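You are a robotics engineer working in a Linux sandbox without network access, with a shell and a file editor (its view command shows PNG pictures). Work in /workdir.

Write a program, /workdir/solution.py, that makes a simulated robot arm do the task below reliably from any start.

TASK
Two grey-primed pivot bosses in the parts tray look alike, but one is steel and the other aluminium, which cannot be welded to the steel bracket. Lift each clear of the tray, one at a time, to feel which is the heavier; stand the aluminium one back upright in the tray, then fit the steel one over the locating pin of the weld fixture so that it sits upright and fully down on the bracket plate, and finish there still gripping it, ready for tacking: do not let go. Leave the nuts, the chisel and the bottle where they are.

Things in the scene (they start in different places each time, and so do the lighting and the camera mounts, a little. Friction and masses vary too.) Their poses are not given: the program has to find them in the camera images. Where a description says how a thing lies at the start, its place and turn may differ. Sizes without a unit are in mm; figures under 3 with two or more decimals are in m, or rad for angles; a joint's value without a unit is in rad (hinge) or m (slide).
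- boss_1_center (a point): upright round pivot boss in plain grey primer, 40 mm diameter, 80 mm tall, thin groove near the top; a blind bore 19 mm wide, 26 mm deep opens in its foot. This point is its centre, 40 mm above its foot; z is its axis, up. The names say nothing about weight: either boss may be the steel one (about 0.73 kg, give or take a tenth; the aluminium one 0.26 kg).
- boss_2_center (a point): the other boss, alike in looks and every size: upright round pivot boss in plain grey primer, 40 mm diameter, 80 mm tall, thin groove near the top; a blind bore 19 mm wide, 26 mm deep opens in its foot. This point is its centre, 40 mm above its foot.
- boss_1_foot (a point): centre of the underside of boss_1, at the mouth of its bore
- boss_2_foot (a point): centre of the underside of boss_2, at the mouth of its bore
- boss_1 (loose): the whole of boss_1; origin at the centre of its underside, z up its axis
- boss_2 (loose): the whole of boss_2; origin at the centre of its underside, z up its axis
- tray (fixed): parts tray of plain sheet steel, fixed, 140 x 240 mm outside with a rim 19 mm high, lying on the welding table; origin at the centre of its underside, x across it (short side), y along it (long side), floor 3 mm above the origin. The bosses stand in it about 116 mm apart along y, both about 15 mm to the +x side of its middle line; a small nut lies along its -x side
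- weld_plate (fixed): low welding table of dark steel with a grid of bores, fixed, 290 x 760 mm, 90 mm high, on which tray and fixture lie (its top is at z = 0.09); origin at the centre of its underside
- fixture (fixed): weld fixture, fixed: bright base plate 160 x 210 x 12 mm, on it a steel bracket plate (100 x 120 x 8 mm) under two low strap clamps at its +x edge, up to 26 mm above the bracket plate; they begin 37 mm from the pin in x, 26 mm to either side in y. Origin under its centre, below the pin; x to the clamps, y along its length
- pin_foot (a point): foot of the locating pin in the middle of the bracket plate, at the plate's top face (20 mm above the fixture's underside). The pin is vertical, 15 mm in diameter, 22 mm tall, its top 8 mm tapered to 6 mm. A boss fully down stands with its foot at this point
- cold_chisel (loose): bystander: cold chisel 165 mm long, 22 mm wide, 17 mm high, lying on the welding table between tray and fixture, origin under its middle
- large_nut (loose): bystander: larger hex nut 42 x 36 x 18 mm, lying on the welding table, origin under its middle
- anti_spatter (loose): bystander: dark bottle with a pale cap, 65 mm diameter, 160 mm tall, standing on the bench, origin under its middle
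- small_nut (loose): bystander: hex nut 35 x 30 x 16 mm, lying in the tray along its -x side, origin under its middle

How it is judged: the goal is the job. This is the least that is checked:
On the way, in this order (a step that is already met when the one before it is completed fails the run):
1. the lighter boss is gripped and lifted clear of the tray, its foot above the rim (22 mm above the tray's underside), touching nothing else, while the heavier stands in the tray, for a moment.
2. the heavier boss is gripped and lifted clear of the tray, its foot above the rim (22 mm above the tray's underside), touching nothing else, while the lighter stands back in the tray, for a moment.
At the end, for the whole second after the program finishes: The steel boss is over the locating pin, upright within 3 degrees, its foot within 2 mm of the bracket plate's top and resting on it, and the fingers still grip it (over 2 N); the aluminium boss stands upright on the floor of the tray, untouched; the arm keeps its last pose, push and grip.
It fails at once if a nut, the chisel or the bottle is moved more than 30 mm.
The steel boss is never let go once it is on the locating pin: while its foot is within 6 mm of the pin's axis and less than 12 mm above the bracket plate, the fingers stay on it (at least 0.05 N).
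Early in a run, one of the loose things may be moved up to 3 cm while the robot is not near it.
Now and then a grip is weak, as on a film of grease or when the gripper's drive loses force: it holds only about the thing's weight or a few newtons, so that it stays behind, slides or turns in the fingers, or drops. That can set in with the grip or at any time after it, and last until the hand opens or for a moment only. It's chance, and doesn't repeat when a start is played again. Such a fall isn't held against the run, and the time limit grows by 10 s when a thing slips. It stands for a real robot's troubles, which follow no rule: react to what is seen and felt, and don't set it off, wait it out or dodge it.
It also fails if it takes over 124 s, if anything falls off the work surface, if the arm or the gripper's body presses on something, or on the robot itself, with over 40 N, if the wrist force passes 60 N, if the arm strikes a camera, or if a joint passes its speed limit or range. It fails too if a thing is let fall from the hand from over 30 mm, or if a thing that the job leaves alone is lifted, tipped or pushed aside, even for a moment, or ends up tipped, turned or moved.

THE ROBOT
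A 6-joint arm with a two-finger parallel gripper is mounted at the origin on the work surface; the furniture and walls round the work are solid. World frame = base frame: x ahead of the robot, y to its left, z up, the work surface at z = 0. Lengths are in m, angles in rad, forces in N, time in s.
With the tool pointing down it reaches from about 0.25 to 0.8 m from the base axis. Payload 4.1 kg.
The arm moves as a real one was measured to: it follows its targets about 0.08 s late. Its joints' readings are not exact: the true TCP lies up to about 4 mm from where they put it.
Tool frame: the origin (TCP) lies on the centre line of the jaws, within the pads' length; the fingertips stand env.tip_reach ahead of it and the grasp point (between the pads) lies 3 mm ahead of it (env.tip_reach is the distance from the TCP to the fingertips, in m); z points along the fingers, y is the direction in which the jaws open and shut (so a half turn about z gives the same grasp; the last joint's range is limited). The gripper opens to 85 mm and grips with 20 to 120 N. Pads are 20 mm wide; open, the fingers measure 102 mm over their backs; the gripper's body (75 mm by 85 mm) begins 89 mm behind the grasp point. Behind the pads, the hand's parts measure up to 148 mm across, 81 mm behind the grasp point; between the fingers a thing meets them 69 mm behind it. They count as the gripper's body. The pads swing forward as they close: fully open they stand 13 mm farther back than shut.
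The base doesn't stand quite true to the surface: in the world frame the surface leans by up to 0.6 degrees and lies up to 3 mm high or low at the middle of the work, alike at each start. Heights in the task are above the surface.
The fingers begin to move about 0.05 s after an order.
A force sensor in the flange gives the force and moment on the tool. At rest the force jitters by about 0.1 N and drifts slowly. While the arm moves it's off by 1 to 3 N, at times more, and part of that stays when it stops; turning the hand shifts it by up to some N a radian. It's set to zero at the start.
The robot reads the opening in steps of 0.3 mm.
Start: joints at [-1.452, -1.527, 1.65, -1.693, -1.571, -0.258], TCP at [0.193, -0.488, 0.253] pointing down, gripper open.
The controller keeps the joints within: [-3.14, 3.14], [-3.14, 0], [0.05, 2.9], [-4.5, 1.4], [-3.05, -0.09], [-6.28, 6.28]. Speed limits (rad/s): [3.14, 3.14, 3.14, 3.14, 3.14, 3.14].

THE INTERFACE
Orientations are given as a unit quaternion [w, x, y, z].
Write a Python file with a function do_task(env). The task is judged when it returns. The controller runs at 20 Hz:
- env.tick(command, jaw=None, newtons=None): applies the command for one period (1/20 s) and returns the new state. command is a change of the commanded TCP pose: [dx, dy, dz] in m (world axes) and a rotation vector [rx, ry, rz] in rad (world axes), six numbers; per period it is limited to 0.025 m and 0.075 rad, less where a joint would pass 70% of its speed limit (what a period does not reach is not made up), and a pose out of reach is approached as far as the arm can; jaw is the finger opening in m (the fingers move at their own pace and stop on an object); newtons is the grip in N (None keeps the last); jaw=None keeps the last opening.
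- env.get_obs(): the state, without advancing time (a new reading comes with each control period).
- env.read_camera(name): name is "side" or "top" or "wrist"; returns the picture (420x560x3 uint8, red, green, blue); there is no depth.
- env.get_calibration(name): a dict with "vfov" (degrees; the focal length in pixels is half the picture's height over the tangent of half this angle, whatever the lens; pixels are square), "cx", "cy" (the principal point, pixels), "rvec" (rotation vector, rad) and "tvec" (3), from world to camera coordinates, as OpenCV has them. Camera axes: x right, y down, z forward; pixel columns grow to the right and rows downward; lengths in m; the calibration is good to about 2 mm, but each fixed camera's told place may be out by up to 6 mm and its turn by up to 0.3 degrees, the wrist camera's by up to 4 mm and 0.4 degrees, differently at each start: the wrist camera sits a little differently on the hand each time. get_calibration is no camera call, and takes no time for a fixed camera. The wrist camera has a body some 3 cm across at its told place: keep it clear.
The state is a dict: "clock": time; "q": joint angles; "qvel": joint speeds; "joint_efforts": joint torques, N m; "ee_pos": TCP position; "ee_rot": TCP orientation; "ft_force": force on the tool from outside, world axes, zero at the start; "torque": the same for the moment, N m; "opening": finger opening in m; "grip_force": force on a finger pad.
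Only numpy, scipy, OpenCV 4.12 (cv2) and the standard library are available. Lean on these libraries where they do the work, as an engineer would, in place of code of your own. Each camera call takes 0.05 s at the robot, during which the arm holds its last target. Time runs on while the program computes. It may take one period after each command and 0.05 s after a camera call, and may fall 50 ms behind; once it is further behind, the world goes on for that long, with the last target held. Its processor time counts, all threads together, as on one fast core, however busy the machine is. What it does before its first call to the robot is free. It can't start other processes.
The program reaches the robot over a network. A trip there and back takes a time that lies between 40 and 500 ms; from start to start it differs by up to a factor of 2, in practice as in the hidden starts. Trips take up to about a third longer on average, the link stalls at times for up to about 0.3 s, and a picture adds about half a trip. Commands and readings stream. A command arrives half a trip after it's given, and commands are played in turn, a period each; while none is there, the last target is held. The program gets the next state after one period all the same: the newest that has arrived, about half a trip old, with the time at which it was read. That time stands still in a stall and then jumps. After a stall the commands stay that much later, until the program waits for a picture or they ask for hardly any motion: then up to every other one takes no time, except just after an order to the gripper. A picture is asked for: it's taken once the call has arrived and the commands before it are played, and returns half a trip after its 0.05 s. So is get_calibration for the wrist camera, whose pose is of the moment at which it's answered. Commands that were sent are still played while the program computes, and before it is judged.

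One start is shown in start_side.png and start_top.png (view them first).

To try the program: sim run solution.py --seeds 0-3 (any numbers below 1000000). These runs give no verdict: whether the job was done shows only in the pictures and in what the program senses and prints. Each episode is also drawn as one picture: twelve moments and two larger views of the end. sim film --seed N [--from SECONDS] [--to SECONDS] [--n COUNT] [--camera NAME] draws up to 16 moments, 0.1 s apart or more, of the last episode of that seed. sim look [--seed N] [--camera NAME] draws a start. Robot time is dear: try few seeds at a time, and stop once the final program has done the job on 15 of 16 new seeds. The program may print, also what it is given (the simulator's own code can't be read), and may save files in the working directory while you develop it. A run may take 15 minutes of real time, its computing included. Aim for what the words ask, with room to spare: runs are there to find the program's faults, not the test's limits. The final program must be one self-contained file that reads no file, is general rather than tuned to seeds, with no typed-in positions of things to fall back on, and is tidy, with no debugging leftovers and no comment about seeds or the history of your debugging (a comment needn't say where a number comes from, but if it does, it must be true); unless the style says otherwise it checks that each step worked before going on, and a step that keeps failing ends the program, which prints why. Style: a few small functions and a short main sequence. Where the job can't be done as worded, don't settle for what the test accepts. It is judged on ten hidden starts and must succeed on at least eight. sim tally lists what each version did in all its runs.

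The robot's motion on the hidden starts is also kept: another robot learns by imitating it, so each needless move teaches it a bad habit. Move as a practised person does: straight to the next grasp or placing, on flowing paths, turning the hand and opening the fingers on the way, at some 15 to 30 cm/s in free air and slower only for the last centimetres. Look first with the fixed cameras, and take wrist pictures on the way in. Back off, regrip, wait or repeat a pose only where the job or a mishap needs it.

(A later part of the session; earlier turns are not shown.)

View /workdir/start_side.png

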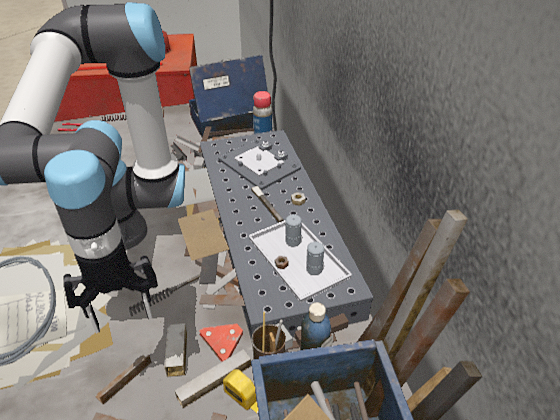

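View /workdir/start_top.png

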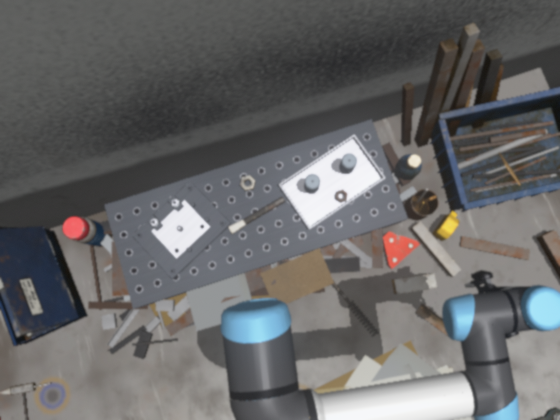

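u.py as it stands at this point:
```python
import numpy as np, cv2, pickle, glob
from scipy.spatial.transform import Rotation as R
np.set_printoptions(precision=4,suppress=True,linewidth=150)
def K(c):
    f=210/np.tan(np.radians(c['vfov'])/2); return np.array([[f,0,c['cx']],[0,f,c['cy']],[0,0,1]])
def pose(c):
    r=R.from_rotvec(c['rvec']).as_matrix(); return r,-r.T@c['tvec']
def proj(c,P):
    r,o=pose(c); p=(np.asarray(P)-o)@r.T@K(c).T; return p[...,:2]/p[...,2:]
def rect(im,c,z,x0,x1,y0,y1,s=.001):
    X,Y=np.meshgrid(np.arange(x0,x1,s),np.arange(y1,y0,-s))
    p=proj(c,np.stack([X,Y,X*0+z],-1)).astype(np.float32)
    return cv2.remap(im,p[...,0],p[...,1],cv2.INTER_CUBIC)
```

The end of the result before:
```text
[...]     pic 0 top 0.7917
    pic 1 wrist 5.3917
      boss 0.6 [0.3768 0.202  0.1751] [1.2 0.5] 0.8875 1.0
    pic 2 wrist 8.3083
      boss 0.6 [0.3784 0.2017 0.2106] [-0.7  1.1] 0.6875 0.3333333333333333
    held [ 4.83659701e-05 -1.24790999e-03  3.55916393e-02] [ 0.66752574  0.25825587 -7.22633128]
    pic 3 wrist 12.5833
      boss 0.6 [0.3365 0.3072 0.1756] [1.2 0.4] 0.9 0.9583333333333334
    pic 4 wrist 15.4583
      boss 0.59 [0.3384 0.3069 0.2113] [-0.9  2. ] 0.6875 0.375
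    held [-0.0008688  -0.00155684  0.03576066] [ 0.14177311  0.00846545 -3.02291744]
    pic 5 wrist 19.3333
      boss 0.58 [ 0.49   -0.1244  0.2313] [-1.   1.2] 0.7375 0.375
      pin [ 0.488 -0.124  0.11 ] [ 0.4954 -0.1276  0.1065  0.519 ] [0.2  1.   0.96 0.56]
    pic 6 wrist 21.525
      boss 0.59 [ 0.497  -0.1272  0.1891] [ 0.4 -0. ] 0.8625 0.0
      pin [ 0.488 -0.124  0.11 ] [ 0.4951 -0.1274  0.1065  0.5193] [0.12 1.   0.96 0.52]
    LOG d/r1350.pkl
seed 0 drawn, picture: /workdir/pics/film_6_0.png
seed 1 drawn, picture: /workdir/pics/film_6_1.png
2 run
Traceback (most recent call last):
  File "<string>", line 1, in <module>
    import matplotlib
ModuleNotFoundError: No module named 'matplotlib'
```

```bash
cd /workdir; cat > show.py <<'E'
from u import *; import sys
rows=[]
for f in sys.argv[1:]:
    L,P,C=pickle.load(open(f'd/r{f}.pkl','rb'))
    ims=[p[1] for p in P[1:]]
    while len(ims)%3: ims.append(ims[0]*0)
    rows+=[np.hstack(ims[i:i+3]) for i in range(0,len(ims),3)]
cv2.imwrite('v.png',np.vstack(rows)[...,::-1])
E
cat > tr.py <<'E'
from u import *; import sys
L,P,C=pickle.load(open(f'd/r{sys.argv[1]}.pkl','rb'))
for c,j,o in L:
    if float(sys.argv[2])<=o['clock']<=float(sys.argv[3]): print('%.2f'%o['clock'],(c*1e3).round(1),(o['ee_pos']*1e3).round(1),o['ft_force'].round(1),o['torque'].round(2),j,'%.1f %.1f'%(o['opening']*1e3,o['grip_force']),o['joint_efforts'][1:4].round(1))
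E
python3 show.py 1349 1350; python3 tr.py 1349 4 8.6; python3 tr.py 1349 16 19;echo; python3 tr.py 1350 9 11;python3 tr.py 1350 20 22
```

View /workdir/v.png

```text
4.02 [ 525.9 -239.7  164.5] [ 530.6 -243.8  203.8] [-2.3  1.4  0.5] [0.03 0.06 0.02] None 85.3 0.0 [-30.6 -21.   -2.7]
4.08 [ 525.9 -239.7  158.6] [ 529.1 -242.5  199.1] [-1.7  0.   1. ] [0.03 0.08 0.01] None 85.3 0.0 [-28.8 -20.6  -2.6]
4.12 [ 525.9 -239.7  153.2] [ 528.  -241.5  193.8] [-1.7 -0.8  0.3] [ 0.    0.07 -0.  ] None 85.3 0.0 [-28.6 -21.8  -2.6]
4.17 [ 525.9 -239.7  148.7] [ 527.  -240.6  187.6] [-2.1 -0.1  0.1] [0.03 0.1  0.  ] None 85.3 0.0 [-29.1 -23.6  -2.5]
4.22 [ 525.9 -239.7  145.5] [ 526.3 -240.   181.2] [-1.4 -0.4  0.3] [ 0.04  0.06 -0.  ] None 85.3 0.0 [-29.7 -24.6  -2.5]
4.27 [ 525.9 -239.7  143.9] [ 526.  -239.8  176. ] [-1.9 -0.1 -0.3] [0.02 0.09 0.01] None 85.3 0.0 [-30.6 -23.8  -2.5]
4.33 [ 525.9 -239.7  143.8] [ 525.9 -239.7  168.9] [-3.1  0.5 -0.3] [0.03 0.1  0.01] None 85.3 0.0 [-31.2 -22.9  -2.5]
4.38 [ 525.9 -239.7  143.8] [ 525.9 -239.7  162.9] [-2.3  1.   0.1] [0.02 0.05 0.02] 0.0 85.3 0.0 [-31.9 -23.2  -2.5]
4.42 [ 525.9 -239.7  143.8] [ 525.9 -239.7  157.2] [-2.   0.6 -0.3] [0.03 0.06 0.  ] 0.0 85.3 0.0 [-32.7 -23.7  -2.4]
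4.47 [ 525.9 -239.7  143.8] [ 525.8 -239.6  152.1] [-1.6  1.  -0.8] [0.03 0.06 0.01] 0.0 85.3 0.0 [-33.6 -24.3  -2.4]
4.53 [ 525.9 -239.7  143.8] [ 525.8 -239.6  148. ] [-1.8  0.6 -0.5] [0.   0.05 0.01] 0.0 85.3 0.0 [-34.5 -24.8  -2.4]
4.58 [ 525.9 -239.7  143.8] [ 525.7 -239.6  145.3] [-1.9  0.5 -1.4] [0.02 0.08 0.02] 0.0 85.3 0.0 [-34.8 -25.   -2.3]
4.62 [ 525.9 -239.7  143.8] [ 525.8 -239.6  144.1] [-2.4  0.1 -0.5] [ 0.01  0.09 -0.  ] 0.0 85.3 0.0 [-33.8 -23.7  -2.5]
4.67 [ 525.9 -239.7  143.8] [ 525.8 -239.6  143.7] [-2.4  0.5 -0.7] [0.02 0.09 0.02] 0.0 80.6 0.0 [-32.4 -22.2  -2.5]
4.72 [ 525.9 -239.7  143.8] [ 525.8 -239.7  143.7] [-2.2  0.5 -0.3] [0.01 0.08 0.  ] 0.0 73.3 0.0 [-31.9 -21.8  -2.5]
4.78 [ 525.9 -239.7  143.8] [ 525.9 -239.7  143.7] [-2.4  0.1 -0.2] [0.   0.07 0.02] 0.0 65.6 0.0 [-31.8 -21.8  -2.5]
4.83 [ 525.9 -239.7  143.8] [ 525.9 -239.7  143.8] [-2.5  0.4 -0.4] [ 0.01  0.07 -0.  ] 0.0 58.3 0.0 [-31.8 -21.7  -2.5]
4.88 [ 525.9 -239.7  143.8] [ 525.9 -239.7  143.8] [-2.3  0.3 -0.3] [0.   0.07 0.  ] 0.0 50.7 0.0 [-31.8 -21.7  -2.5]
4.92 [ 525.9 -239.7  143.8] [ 525.9 -239.7  143.8] [-2.5  0.4  1.3] [ 0.25 -0.3   0.01] 0.0 43.4 1.5 [-31.8 -21.7  -2.6]
4.97 [ 525.9 -239.7  143.8] [ 526.  -239.9  144.2] [-2.4  0.4  0.7] [-0.02  0.1   0.02] 0.0 38.7 30.7 [-25.9 -18.3  -2.1]
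5.03 [ 525.9 -239.7  144.7] [ 526.  -239.9  144.1] [-2.5 -0.   3.1] [-0.09  0.11  0.01] None 38.7 30.9 [-29.9 -19.9  -2.2]
5.07 [ 525.9 -239.7  147.1] [ 526.  -239.9  144.1] [-2.4 -0.2  3.2] [-0.11  0.12  0.01] None 38.7 30.9 [-29.8 -19.9  -2.2]
5.12 [ 525.9 -239.7  150.7] [ 526.  -239.8  144.1] [-2.6 -0.1  3.2] [-0.09  0.11  0.02] None 38.7 30.9 [-29.8 -19.9  -2.1]
5.17 [ 525.9 -239.7  155.2] [ 526.1 -239.9  144.1] [-2.5 -0.1  3.3] [-0.09  0.11  0.02] None 38.7 30.9 [-29.8 -19.9  -2.1]
5.22 [ 525.9 -239.7  160.1] [ 526.1 -239.9  144.1] [-2.4  0.1  3.1] [-0.08  0.11  0.  ] None 38.7 30.9 [-29.8 -20.   -2.1]
5.28 [ 525.9 -239.7  165. ] [ 526.  -239.8  144.1] [-2.2 -0.3  2.1] [-0.14  0.04  0.01] None 38.7 30.9 [-30.7 -20.8  -2. ]
5.32 [ 525.9 -239.7  169.7] [ 525.9 -239.7  144.3] [-2.1  0.2 -4.1] [0.01 0.07 0.01] None 38.7 30.4 [-34.6 -24.5  -2.6]
5.38 [ 525.9 -239.7  173.8] [ 525.7 -239.5  145.4] [-2.2  0.8 -3.8] [0.04 0.09 0.  ] None 38.7 30.4 [-36.3 -26.3  -2.8]
5.42 [ 525.9 -239.7  176.9] [ 525.6 -239.5  148.1] [-2.2 -0.1 -4.1] [0.   0.08 0.  ] None 38.7 30.4 [-35.5 -25.4  -2.7]
5.47 [ 525.9 -239.7  178.5] [ 525.7 -239.5  151.8] [-2.1  0.4 -3.7] [0.02 0.06 0.  ] None 38.7 30.4 [-34.5 -24.7  -2.7]
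5.52 [ 525.9 -239.7  178.8] [ 525.7 -239.5  155.5] [-2.4 -0.6 -2.9] [-0.    0.07  0.01] None 38.7 30.4 [-33.7 -24.   -2.8]
5.58 [ 525.9 -239.7  178.8] [ 525.7 -239.6  161.2] [-2.   0.5 -3.1] [ 0.03  0.06 -0.  ] None 38.7 30.4 [-32.8 -23.2  -2.8]
5.62 [ 525.9 -239.7  178.8] [ 525.8 -239.6  166. ] [-2.1  0.7 -3.5] [0.03 0.09 0.01] None 38.7 30.4 [-31.9 -22.4  -2.9]
5.67 [ 525.9 -239.7  178.8] [ 525.8 -239.6  170.5] [-1.4  0.1 -2.4] [0.01 0.06 0.01] None 38.7 30.5 [-31.3 -21.7  -2.9]
6.22 [ 525.9 -239.7  178.8] [ 525.8 -239.6  178.5] [-1.9  0.7 -3.5] [0.04 0.07 0.01] None 38.7 30.5 [-32.7 -23.5  -2.8]
6.27 [ 525.9 -239.7  178.8] [ 525.8 -239.6  178.5] [-1.7  0.4 -3.5] [ 0.03  0.07 -0.01] None 38.7 30.5 [-32.8 -23.7  -2.8]
6.32 [ 525.9 -239.7  177.9] [ 525.8 -239.6  178.5] [-1.6  0.6 -3.6] [0.04 0.06 0.01] None 38.7 30.5 [-32.7 -23.6  -2.9]
6.37 [ 525.9 -239.7  175.5] [ 525.8 -239.6  178.5] [-1.8  0.6 -3.5] [0.03 0.08 0.03] None 38.7 30.5 [-32.7 -23.6  -2.8]
6.42 [ 525.9 -239.7  172. ] [ 525.8 -239.6  178.5] [-1.7  0.8 -3.7] [0.05 0.06 0.02] None 38.7 30.5 [-32.7 -23.6  -2.8]
6.47 [ 525.9 -239.7  167.8] [ 525.8 -239.6  178.5] [-1.8  0.7 -3.3] [ 0.03  0.08 -0.01] None 38.7 30.5 [-32.7 -23.6  -2.8]
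6.52 [ 525.9 -239.7  163.1] [ 525.8 -239.6  178.5] [-1.7  0.6 -3.5] [0.03 0.05 0.01] None 38.7 30.5 [-32.7 -23.6  -2.9]
6.57 [ 525.9 -239.7  158.5] [ 525.8 -239.6  178.5] [-1.8  0.5 -3.5] [0.03 0.09 0.02] None 38.7 30.5 [-32.2 -22.8  -2.9]
6.61 [ 525.9 -239.7  154.1] [ 525.8 -239.6  178.2] [-1.8  0.8 -3.1] [0.03 0.09 0.01] None 38.7 30.5 [-31.2 -21.6  -2.9]
6.66 [ 525.9 -239.7  150.5] [ 525.9 -239.7  177. ] [-1.3  1.1 -2.2] [0.05 0.07 0.01] None 38.7 30.5 [-30.6 -20.9  -2.9]
6.72 [ 525.9 -239.7  147.9] [ 525.9 -239.7  174.1] [-1.9  0.2 -2.1] [0.03 0.08 0.  ] None 38.7 30.5 [-30.8 -21.3  -2.9]
6.77 [ 525.9 -239.7  146.8] [ 525.9 -239.7  170.5] [-2.2 -0.2 -2.9] [0.01 0.08 0.  ] None 38.7 30.5 [-31.5 -22.1  -2.8]
6.82 [ 525.9 -239.7  146.8] [ 525.8 -239.6  166.2] [-1.8  0.1 -3. ] [0.01 0.08 0.02] None 38.7 30.5 [-32.4 -23.   -2.8]
6.87 [ 525.9 -239.7  146.6] [ 525.8 -239.6  161.6] [-2.3  1.1 -2.2] [0.05 0.1  0.02] None 38.7 30.5 [-33.1 -23.8  -2.8]
6.92 [ 525.9 -239.7  146.4] [ 525.8 -239.6  157. ] [-2.7  0.5 -2.6] [0.02 0.07 0.02] None 38.7 30.5 [-34.  -24.5  -2.7]
6.97 [ 525.9 -239.7  146.2] [ 525.7 -239.6  152.9] [-2.3  0.2 -3.3] [0.02 0.07 0.01] None 38.7 30.5 [-34.8 -25.2  -2.7]
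7.02 [ 525.9 -239.7  146. ] [ 525.7 -239.5  149.6] [-2.   0.1 -3.8] [0.01 0.06 0.02] None 38.7 30.5 [-35.7 -25.8  -2.7]
7.07 [ 525.9 -239.7  145.8] [ 525.7 -239.5  147.6] [-2.3  0.5 -3.3] [0.02 0.09 0.02] None 38.7 30.5 [-36.  -25.5  -2.6]
7.12 [ 525.9 -239.7  145.6] [ 525.6 -239.5  146.6] [-2.2  0.9 -2.8] [0.06 0.07 0.01] None 38.7 30.5 [-34.7 -24.5  -2.7]
7.17 [ 525.9 -239.7  145.4] [ 525.7 -239.5  146.3] [-2.   0.9 -2.2] [0.03 0.04 0.01] None 38.7 30.5 [-33.5 -23.3  -2.8]
7.22 [ 525.9 -239.7  145.2] [ 525.7 -239.6  146.2] [-2.   1.  -2.6] [0.05 0.07 0.03] None 38.7 30.5 [-33.2 -23.1  -2.8]
7.27 [ 525.9 -239.7  145. ] [ 525.7 -239.6  146. ] [-2.1  1.  -2.8] [0.05 0.07 0.02] None 38.7 30.5 [-33.3 -23.   -2.8]
7.32 [ 525.9 -239.7  144.8] [ 525.7 -239.6  145.8] [-1.7  0.4 -2.8] [0.02 0.05 0.01] None 38.7 30.5 [-33.4 -23.   -2.8]
7.37 [ 525.9 -239.7  144.6] [ 525.8 -239.6  145.6] [-1.9  0.6 -2.9] [0.02 0.06 0.01] None 38.7 30.5 [-33.4 -23.   -2.8]
7.42 [ 525.9 -239.7  144.4] [ 525.8 -239.6  145.4] [-2.   0.3 -3. ] [0.03 0.07 0.01] None 38.7 30.5 [-33.4 -23.1  -2.8]
7.47 [ 525.9 -239.7  144.2] [ 525.8 -239.6  145.2] [-1.5  0.  -3.1] [0.   0.04 0.02] None 38.7 30.5 [-33.4 -23.1  -2.8]
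7.52 [ 525.9 -239.7  144. ] [ 525.8 -239.6  145. ] [-1.3  0.4 -2.9] [0.02 0.05 0.01] None 38.7 30.5 [-33.3 -23.   -2.8]
7.57 [ 525.9 -239.7  143.8] [ 525.7 -239.6  144.8] [-1.3  0.6 -2.8] [ 0.04  0.06 -0.01] None 38.7 30.5 [-33.3 -23.   -2.8]
7.62 [ 525.9 -239.7  143.6] [ 525.8 -239.6  144.6] [-1.3  0.7 -2.9] [0.05 0.04 0.01] None 38.7 30.5 [-33.3 -23.   -2.8]
7.67 [ 525.9 -239.7  143.4] [ 525.7 -239.6  144.4] [-1.3  0.9 -3.3] [0.03 0.05 0.  ] None 38.7 30.5 [-33.3 -23.   -2.8]
7.71 [ 525.9 -239.7  143.2] [ 525.8 -239.6  144.3] [-1.4  0.8 -3. ] [0.04 0.03 0.02] None 38.7 30.5 [-33.4 -23.   -2.8]
7.76 [ 525.9 -239.7  143. ] [ 525.8 -239.6  144.2] [-1.7  1.5  0.3] [0.14 0.22 0.01] None 38.7 30.8 [-31.5 -21.7  -2.7]
7.82 [ 525.9 -239.7  142.8] [ 525.9 -239.7  144.1] [-2.1  1.7  2.8] [0.2  0.36 0.  ] None 38.7 31.0 [-30.2 -20.8  -2.6]
7.87 [ 525.9 -239.7  142.8] [ 525.9 -239.7  144.1] [-2.3  1.7  4.9] [ 0.27  0.47 -0.01] 0.085 38.7 31.2 [-29.1 -20.1  -2.5]
7.92 [ 525.9 -239.7  142.8] [ 526.  -239.8  144.1] [-2.7  2.4  6.8] [0.32 0.56 0.01] 0.085 38.7 31.3 [-28.  -19.4  -2.4]
7.97 [ 525.9 -239.7  142.8] [ 526.1 -239.8  144. ] [-3.2  1.9  8.7] [ 0.37  0.67 -0.  ] 0.085 38.7 31.5 [-26.8 -18.5  -2.3]
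8.02 [ 525.9 -239.7  142.8] [ 526.1 -239.9  144. ] [-3.4  2.  11. ] [ 0.41  0.79 -0.  ] 0.085 38.7 31.7 [-25.8 -17.9  -2.3]
8.07 [ 525.9 -239.7  142.8] [ 526.2 -239.9  144. ] [-3.7  2.5 12.8] [0.46 0.87 0.  ] 0.085 38.7 31.8 [-24.7 -17.1  -2.2]
8.12 [ 525.9 -239.7  142.8] [ 526.2 -240.   143.9] [-3.9  2.8 14.5] [0.53 0.97 0.01] 0.085 38.7 32.0 [-23.9 -16.6  -2. ]
8.17 [ 525.9 -239.7  142.8] [ 526.1 -239.8  143.5] [-2.   0.5 -0.3] [0.02 0.06 0.01] 0.085 43.4 0.0 [-33.1 -22.7  -2.6]
8.22 [ 525.9 -239.7  142.8] [ 525.9 -239.7  142.9] [-2.1  0.3  0.2] [0.02 0.08 0.  ] 0.085 51.0 0.0 [-32.6 -22.3  -2.6]
8.27 [ 525.9 -239.7  143.8] [ 525.9 -239.7  142.8] [-2.2  0.4  0.3] [0.03 0.07 0.01] None 58.3 0.0 [-32.  -21.8  -2.6]
8.32 [ 525.9 -239.7  146.9] [ 525.9 -239.7  142.8] [-2.1  0.4  0.5] [-0.    0.08  0.01] None 65.9 0.0 [-31.9 -21.8  -2.5]
8.37 [ 525.9 -239.7  151.5] [ 525.9 -239.7  142.8] [-2.1  0.1  0.4] [0.   0.08 0.02] None 73.5 0.0 [-32.  -21.7  -2.6]
8.42 [ 525.9 -239.7  157.4] [ 525.9 -239.7  142.8] [-2.1  0.2  0.6] [0.01 0.08 0.02] None 80.9 0.0 [-31.8 -21.7  -2.6]
8.47 [ 525.9 -239.7  164.3] [ 525.9 -239.7  142.8] [-2.2  0.1  0.5] [-0.    0.06  0.01] None 85.0 0.0 [-31.8 -21.6  -2.6]
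8.52 [ 525.9 -239.7  171.7] [ 525.9 -239.7  142.8] [-2.3  0.1 -0. ] [0.   0.06 0.01] None 85.0 0.0 [-32.7 -22.7  -2.5]
8.57 [ 525.9 -239.6  179.4] [ 525.8 -239.6  143.3] [-1.8  0.3 -0.6] [0.01 0.06 0.01] None 85.0 0.0 [-34.3 -24.5  -2.3]
16.20 [379.7 272.  201.5] [379.7 271.9 201.5] [-2.5  0.7 -7. ] [0.07 0.09 0.  ] None 38.1 30.9 [-22.  -25.8  -3.1]
16.25 [378.8 271.9 200.3] [379.7 271.9 201.5] [-2.5  0.8 -7. ] [0.06 0.09 0.01] None 38.1 30.9 [-22.  -25.7  -3.2]
16.30 [377.7 271.9 198.7] [379.7 271.9 201.5] [-2.4  0.6 -7.1] [0.05 0.11 0.  ] None 38.1 30.9 [-21.9 -25.7  -3.3]
16.35 [376.4 271.8 196.9] [379.7 271.9 201.5] [-2.5  0.9 -6.9] [0.05 0.1  0.  ] None 38.1 30.9 [-21.9 -25.7  -3.1]
16.39 [375.2 271.8 195.2] [379.7 271.9 201.5] [-2.6  0.8 -6.8] [0.06 0.11 0.01] None 38.1 30.9 [-22.  -25.8  -3.2]
16.45 [374.3 271.7 194. ] [379.6 271.9 201.4] [-2.4  0.8 -6.8] [0.06 0.06 0.02] None 38.1 30.9 [-22.2 -24.7  -3.1]
16.50 [374.  271.7 193.5] [379.5 271.9 201.2] [-1.8  1.  -6.8] [0.06 0.03 0.01] None 38.1 30.9 [-22.3 -23.9  -3.3]
16.54 [374.  271.7 193.4] [379.1 271.9 200.7] [-1.6  0.8 -6.4] [0.07 0.   0.  ] None 38.1 30.9 [-22.2 -23.5  -3.1]
16.60 [374.  271.7 192.6] [378.1 271.8 199.2] [-1.8  0.6 -6.3] [0.07 0.02 0.02] None 38.1 30.9 [-21.9 -24.3  -3.2]
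16.65 [374.  271.7 190.5] [377.  271.8 197.6] [-1.9  0.7 -6.8] [0.06 0.06 0.01] None 38.1 30.9 [-21.7 -25.4  -3.2]
16.70 [374.  271.7 187.4] [375.8 271.7 195.9] [-2.6  0.9 -7.1] [0.05 0.11 0.01] None 38.1 30.9 [-21.5 -26.7  -3.2]
16.75 [374.  271.7 183.6] [374.7 271.6 194.4] [-2.5  0.8 -7.3] [0.03 0.14 0.  ] None 38.1 30.9 [-21.2 -27.8  -3.3]
16.80 [374.  271.7 179.6] [374.  271.6 193.5] [-1.7  0.4 -7.5] [0.04 0.12 0.01] None 38.1 30.9 [-21.3 -27.7  -3.2]
16.85 [374.  271.7 175.7] [373.7 271.6 193. ] [-2.   0.5 -6.6] [0.03 0.13 0.01] None 38.1 30.9 [-20.9 -25.9  -3.3]
16.90 [374.  271.7 172.3] [373.7 271.6 192.5] [-1.1  0.2 -6. ] [0.04 0.08 0.  ] None 38.1 30.9 [-19.8 -23.5  -3.3]
16.95 [374.  271.7 169.8] [373.7 271.6 191.2] [-2.  -0.4 -6.4] [ 0.    0.09 -0.01] None 38.1 30.9 [-19.6 -23.1  -3.2]
17.00 [374.  271.7 168.5] [373.7 271.6 188.9] [-1.8 -0.1 -5.8] [ 0.01  0.06 -0.01] None 38.1 30.9 [-20.  -23.4  -3.2]
17.05 [374.  271.7 168.4] [373.7 271.6 185.7] [-1.5  0.4 -5.7] [0.07 0.07 0.02] None 38.1 30.9 [-20.7 -24.3  -3.2]
17.10 [374.  271.7 168.2] [373.7 271.6 181.9] [-1.4  0.4 -6.7] [0.04 0.07 0.  ] None 38.1 30.9 [-21.4 -25.3  -3.2]
17.15 [374.  271.7 168. ] [373.6 271.6 178. ] [-2.5  0.6 -6.9] [0.04 0.09 0.  ] None 38.1 30.9 [-22.3 -26.2  -3.1]
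17.20 [374.  271.7 167.8] [373.6 271.6 174.3] [-2.4  0.3 -6.3] [0.27 0.34 0.02] None 38.1 31.0 [-22.7 -26.8  -3.1]
17.25 [374.  271.7 167.6] [373.5 271.6 171.3] [-2.9  0.6 -7.6] [0.2  0.22 0.01] None 38.1 30.9 [-23.7 -27.8  -3.2]
17.30 [374.  271.7 167.4] [373.5 271.6 169.2] [-2.6  1.  -7.7] [0.21 0.18 0.01] None 38.1 30.9 [-24.1 -28.1  -3.1]
17.35 [374.  271.7 167.2] [373.4 271.6 168.2] [-2.2  0.5 -7.4] [ 0.18  0.18 -0.01] None 38.1 30.9 [-23.2 -26.8  -3.1]
17.40 [374.  271.7 167. ] [373.5 271.6 167.8] [-2.6  0.3 -6.7] [ 0.18  0.22 -0.01] None 38.1 30.9 [-22.1 -25.5  -3.3]
17.45 [374.  271.7 166.8] [373.5 271.6 167.6] [-2.7  0.1 -6.7] [0.17 0.24 0.  ] None 38.1 30.9 [-21.8 -25.2  -3.2]
17.50 [374.  271.7 166.6] [373.5 271.6 167.4] [-2.8 -0.2 -6.9] [ 0.16  0.25 -0.  ] None 38.1 30.9 [-21.9 -25.2  -3.2]
17.55 [374.  271.7 166.4] [373.5 271.6 167.3] [-2.5  0.1 -7.4] [0.18 0.25 0.  ] None 38.1 30.9 [-21.9 -25.1  -3.3]
17.60 [374.  271.7 166.2] [373.5 271.6 167.1] [-2.9  0.1 -7.7] [ 0.2   0.24 -0.02] None 38.1 30.9 [-21.9 -25.1  -3.3]
17.65 [374.  271.7 166. ] [373.5 271.6 166.9] [-2.9  0.1 -7.8] [ 0.18  0.27 -0.01] None 38.1 30.9 [-21.9 -25.2  -3.3]
17.70 [374.  271.7 165.8] [373.5 271.6 166.7] [-3.   0.6 -7.3] [0.2  0.26 0.  ] None 38.1 30.9 [-21.9 -25.1  -3.3]
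17.75 [374.  271.7 165.6] [373.5 271.6 166.5] [-3.1  0.9 -7.2] [0.22 0.25 0.02] None 38.1 30.9 [-21.9 -25.1  -3.3]
17.80 [374.  271.7 165.4] [373.6 271.7 166.3] [-4.   1.  -3.2] [0.12 0.54 0.  ] None 38.1 31.3 [-20.  -23.8  -3.2]
17.85 [374.  271.7 165.2] [373.6 271.7 166.3] [-4.8  0.9 -1.1] [0.07 0.75 0.  ] None 38.1 31.5 [-19.2 -22.9  -3.2]
17.90 [374.  271.7 165.2] [373.7 271.7 166.2] [-5.3  0.6  1.8] [ 0.02  0.95 -0.01] None 38.1 31.8 [-18.  -22.   -3.1]
17.95 [374.  271.7 165.2] [373.8 271.8 166.2] [-6.   0.4  4.8] [-0.09  1.16 -0.  ] None 38.1 32.0 [-16.7 -21.1  -3. ]
18.00 [374.  271.7 165.2] [373.8 271.8 166.2] [-6.6  0.1  8.1] [-0.18  1.46 -0.01] None 38.1 32.3 [-15.5 -20.1  -3. ]

9.02 [376.8 202.  150. ] [376.5 202.  178. ] [ 0.3 -0.4 -7.2] [0.05 0.01 0.02] None 38.1 31.1 [-16.2 -23.2  -3.4]
9.07 [376.8 202.  149.8] [376.5 201.9 174.7] [ 0.4  0.2 -6.9] [0.02 0.02 0.01] None 38.1 31.1 [-16.7 -24.2  -3.3]
9.11 [376.8 202.  149.6] [376.5 201.9 171.3] [-0.5 -0.3 -6.8] [ 0.03  0.01 -0.  ] None 38.1 31.1 [-17.2 -24.8  -3.3]
9.17 [376.8 202.  149.4] [376.4 201.9 166. ] [ 0.1  0.4 -7.5] [ 0.03 -0.    0.02] None 38.1 31.1 [-18.  -25.7  -3.3]
9.22 [376.8 202.  149.2] [376.3 201.9 161.5] [ 0.3  0.7 -7.2] [0.03 0.01 0.01] None 38.1 31.1 [-18.7 -26.5  -3.3]
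9.27 [376.8 202.  149. ] [376.3 201.9 157.2] [ 0.1  1.  -8.8] [ 0.05  0.01 -0.  ] None 38.1 31.1 [-19.5 -27.1  -3.2]
9.32 [376.8 202.  148.8] [376.2 201.9 153.6] [ 0.2  0.8 -8. ] [ 0.05 -0.01  0.  ] None 38.1 31.0 [-20.1 -27.8  -3.3]
9.37 [376.8 202.  148.6] [376.2 201.9 151.2] [ 0.2 -0.2 -8.3] [0.03 0.02 0.02] None 38.1 31.0 [-20.3 -28.2  -3.2]
9.42 [376.8 202.  148.4] [376.2 201.9 149.9] [-0.1  0.5 -8.7] [0.05 0.03 0.  ] None 38.1 31.0 [-20.3 -27.5  -3.3]
9.47 [376.8 202.  148.2] [376.2 201.9 149.5] [ 0.6  0.2 -7.8] [0.04 0.02 0.01] None 38.1 31.0 [-18.9 -25.7  -3.3]
9.52 [376.8 202.  148. ] [376.3 201.9 149.3] [ 0.4  0.3 -7.3] [0.01 0.01 0.02] None 38.1 31.0 [-18.5 -25.3  -3.2]
9.57 [376.8 202.  147.8] [376.3 201.9 149.1] [ 0.5  0.2 -7.3] [ 0.03 -0.    0.01] None 38.1 31.0 [-18.5 -25.2  -3.3]
9.62 [376.8 202.  147.6] [376.3 201.9 148.9] [ 0.3  0.7 -7.1] [ 0.02  0.   -0.  ] None 38.1 31.0 [-18.5 -25.1  -3.4]
9.67 [376.8 202.  147.4] [376.3 201.9 148.7] [ 0.6  0.5 -7.2] [ 0.01 -0.    0.01] None 38.1 31.0 [-18.5 -25.2  -3.4]
9.72 [376.8 202.  147.2] [376.3 201.9 148.5] [ 0.5  0.6 -7. ] [0.03 0.   0.  ] None 38.1 31.0 [-18.5 -25.2  -3.4]
9.76 [376.8 202.  147. ] [376.3 201.9 148.3] [ 0.1  0.5 -6.9] [0.01 0.   0.02] None 38.1 31.0 [-18.5 -25.2  -3.3]
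9.81 [376.8 202.  146.8] [376.3 201.9 148.1] [-0.1  0.3 -6.9] [ 0.02  0.02 -0.  ] None 38.1 31.0 [-18.5 -25.2  -3.2]
9.87 [376.8 202.  146.6] [376.3 201.9 147.9] [-0.1  0.2 -7.4] [ 0.04  0.02 -0.  ] None 38.1 31.0 [-18.5 -25.2  -3.3]
9.91 [376.8 202.  146.4] [376.3 201.9 147.7] [-0.4  0.4 -7.4] [0.03 0.02 0.  ] None 38.1 31.0 [-18.5 -25.2  -3.3]
9.97 [376.8 202.  146.2] [376.3 201.9 147.5] [-0.3  0.2 -7.8] [ 0.04 -0.01  0.01] None 38.1 31.0 [-18.5 -25.2  -3.3]
10.02 [376.8 202.  146. ] [376.3 201.9 147.4] [-0.8  0.5 -4.1] [-0.    0.14 -0.  ] None 38.1 31.4 [-16.9 -23.7  -3.2]
10.07 [376.8 202.  145.8] [376.5 201.9 147.3] [-1.   0.2 -1.1] [-0.07  0.36  0.01] None 38.1 31.6 [-16.  -22.7  -3. ]
10.12 [376.8 202.  145.8] [376.6 202.  147.3] [-1.6 -0.1  1.9] [-0.13  0.57  0.  ] 0.085 38.1 31.9 [-14.8 -21.6  -2.9]
10.17 [376.8 202.  145.8] [376.7 202.  147.3] [-1.9 -0.2  5.6] [-0.18  0.79 -0.  ] 0.085 38.1 32.2 [-13.8 -20.5  -2.8]
10.22 [376.8 202.  145.8] [376.8 202.  147.2] [-2.  -0.5  7.8] [-0.24  0.98  0.  ] 0.085 38.1 32.5 [-12.6 -19.5  -2.8]
10.27 [376.8 202.  145.8] [376.9 202.  147.2] [-2.7 -0.6 10.8] [-0.3   1.2   0.01] 0.085 38.1 32.8 [-11.4 -18.5  -2.7]
10.32 [376.8 202.  145.8] [377.  202.  147.1] [-3.3 -0.8 14. ] [-0.33  1.44 -0.  ] 0.085 38.1 33.0 [-10.2 -17.3  -2.6]
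10.37 [376.8 202.  145.8] [377.1 202.  147.1] [-3.9 -0.8 16.9] [-0.41  1.62  0.  ] 0.085 38.1 33.3 [ -9.2 -16.2  -2.6]
10.42 [376.8 202.  145.8] [377.2 202.1 147.1] [-4.4 -0.7 19.9] [-0.45  1.85  0.01] 0.085 38.1 33.6 [ -8.  -15.2  -2.4]
10.47 [376.8 202.  145.8] [377.3 202.1 147. ] [-4.8 -0.8 23. ] [-0.5   2.07  0.  ] 0.085 38.1 33.9 [ -6.9 -14.2  -2.3]
10.52 [376.8 202.  145.8] [377.3 202.1 146.9] [1.5 0.1 1.1] [-0.   -0.16  0.01] 0.085 40.7 0.1 [-14.9 -19.9  -2. ]
10.57 [376.8 202.  145.8] [376.9 202.  146.2] [ 0.   0.5 -0.5] [-0.02  0.02  0.  ] 0.085 47.8 0.0 [-16.3 -22.6  -2.6]
10.61 [376.8 202.  145.8] [376.8 202.  145.9] [ 0.6  0.5 -0.3] [-0.   -0.01  0.01] 0.085 54.2 0.0 [-15.8 -21.9  -2.5]
10.67 [376.8 202.  146.9] [376.7 202.  145.9] [0.4 0.5 0.1] [0.   0.01 0.01] None 63.0 0.0 [-15.5 -21.6  -2.5]
10.72 [376.8 202.  149.9] [376.8 202.  145.9] [ 0.3  0.3 -0. ] [0.01 0.01 0.01] None 70.3 0.0 [-15.5 -21.6  -2.5]
10.77 [376.8 202.  154.5] [376.8 202.  145.8] [ 0.6  0.1 -0.1] [0.01 0.01 0.02] None 77.9 0.0 [-15.5 -21.6  -2.6]
10.82 [376.8 202.  160.3] [376.8 202.  145.8] [ 0.6  0.5 -0.1] [ 0.   -0.01  0.02] None 84.4 0.0 [-15.4 -21.5  -2.5]
10.87 [376.8 202.  167. ] [376.8 202.  145.8] [ 0.4  0.4 -0.3] [0.01 0.   0.01] None 85.0 0.0 [-15.4 -21.5  -2.6]
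10.92 [376.8 202.  174.3] [376.8 202.  145.8] [ 0.6  0.4 -0.4] [0.01 0.   0.01] None 85.0 0.0 [-15.5 -21.6  -2.5]
10.97 [376.7 202.1 181.8] [376.7 202.  145.8] [ 0.6  0.4 -0.2] [-0.   -0.    0.01] None 85.0 0.0 [-15.4 -21.6  -2.6]
20.01 [ 495.1 -125.8  179.1] [ 490.1 -124.5  196.9] [ 0.   0.4 -2.6] [0.02 0.03 0.01] None 39.0 30.5 [-23.3 -23.2  -2.8]
20.06 [ 495.1 -125.8  175.3] [ 491.2 -124.8  194.1] [-1.3  0.7 -2.4] [ 0.03  0.01 -0.01] None 39.0 30.5 [-24.4 -23.6  -2.8]
20.11 [ 495.1 -125.8  171.3] [ 492.4 -125.   191.2] [ 0.4  0.8 -3. ] [ 0.03 -0.02  0.01] None 39.0 30.5 [-25.5 -24.1  -2.7]
20.16 [ 495.1 -125.8  167.4] [ 493.4 -125.3  188.6] [ 0.4  0.9 -2.5] [-0.01 -0.04 -0.  ] None 39.0 30.5 [-27.1 -24.6  -2.7]
20.21 [ 495.1 -125.8  164.1] [ 494.1 -125.5  186.7] [-0.1  0.5 -2.6] [ 0.01 -0.02 -0.01] None 39.0 30.5 [-26.8 -24.4  -2.7]
20.26 [ 495.1 -125.8  161.6] [ 494.6 -125.6  185.5] [ 0.3  0.3 -3.6] [ 0.01 -0.02 -0.  ] None 39.0 30.5 [-27.6 -24.7  -2.8]
20.31 [ 495.1 -125.8  160.3] [ 494.9 -125.7  184.9] [ 0.3  0.4 -3.2] [ 0.02 -0.02  0.01] None 39.0 30.5 [-25.6 -23.   -2.8]
20.36 [ 495.1 -125.8  160.2] [ 495.  -125.7  184. ] [-0.4  0.8 -2.4] [ 0.01 -0.01  0.01] None 39.0 30.5 [-23.8 -21.4  -2.8]
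20.41 [ 495.1 -125.8  160. ] [ 495.  -125.7  182.1] [ 0.2  0.6 -2.1] [ 0.01 -0.01  0.  ] None 39.0 30.5 [-23.7 -21.6  -2.9]
20.46 [ 495.1 -125.8  159.8] [ 495.1 -125.7  179.4] [ 0.8  0.  -2.6] [ 0.02  0.   -0.01] None 39.0 30.5 [-24.1 -21.9  -2.8]
20.51 [ 495.1 -125.8  159.6] [ 495.1 -125.7  175.8] [ 0.7  0.6 -1.9] [ 0.02 -0.01  0.02] None 39.0 30.5 [-24.7 -22.8  -2.9]
20.55 [ 495.1 -125.8  159.4] [ 495.  -125.8  172.7] [-1.1 -3.6  0.9] [-1.28  0.52  0.  ] None 39.0 30.8 [-24.5 -22.6  -2.5]
20.61 [ 495.1 -125.8  159.2] [ 494.8 -126.7  168.6] [-5.  -9.4 -0.2] [-2.85  1.68 -0.01] None 39.0 30.8 [-21.  -20.6  -2.4]
20.66 [ 495.1 -125.8  159. ] [ 494.6 -126.6  165. ] [-3.8 -7.9 -1.5] [-2.47  1.36 -0.  ] None 39.0 30.8 [-26.4 -24.3  -2.7]
20.71 [ 495.1 -125.8  158.8] [ 494.6 -126.6  162.3] [-3.9 -6.9 -1. ] [-2.47  1.28 -0.01] None 39.0 30.8 [-26.8 -24.7  -2.4]
20.76 [ 495.1 -125.8  158.6] [ 494.8 -127.   161.2] [-9.7 -7.9 18.5] [-2.38  3.05 -0.03] None 39.0 32.3 [-16.5 -16.7  -1.7]
20.81 [ 495.1 -125.8  158.6] [ 494.9 -127.1  161.2] [-10.7  -7.1  19.8] [-2.11  3.39 -0.03] None 39.0 32.4 [-14.9 -15.7  -2.4]
20.86 [ 495.1 -125.8  158.6] [ 495.  -127.1  161.2] [-11.4  -6.9  20.9] [-2.03  3.58 -0.01] None 39.0 32.6 [-14.1 -15.1  -2.6]
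20.91 [ 495.1 -125.8  158.6] [ 495.  -127.1  161.1] [-12.2  -6.6  22.9] [-1.98  3.76 -0.02] None 39.0 32.7 [-13.2 -14.4  -2.4]
```

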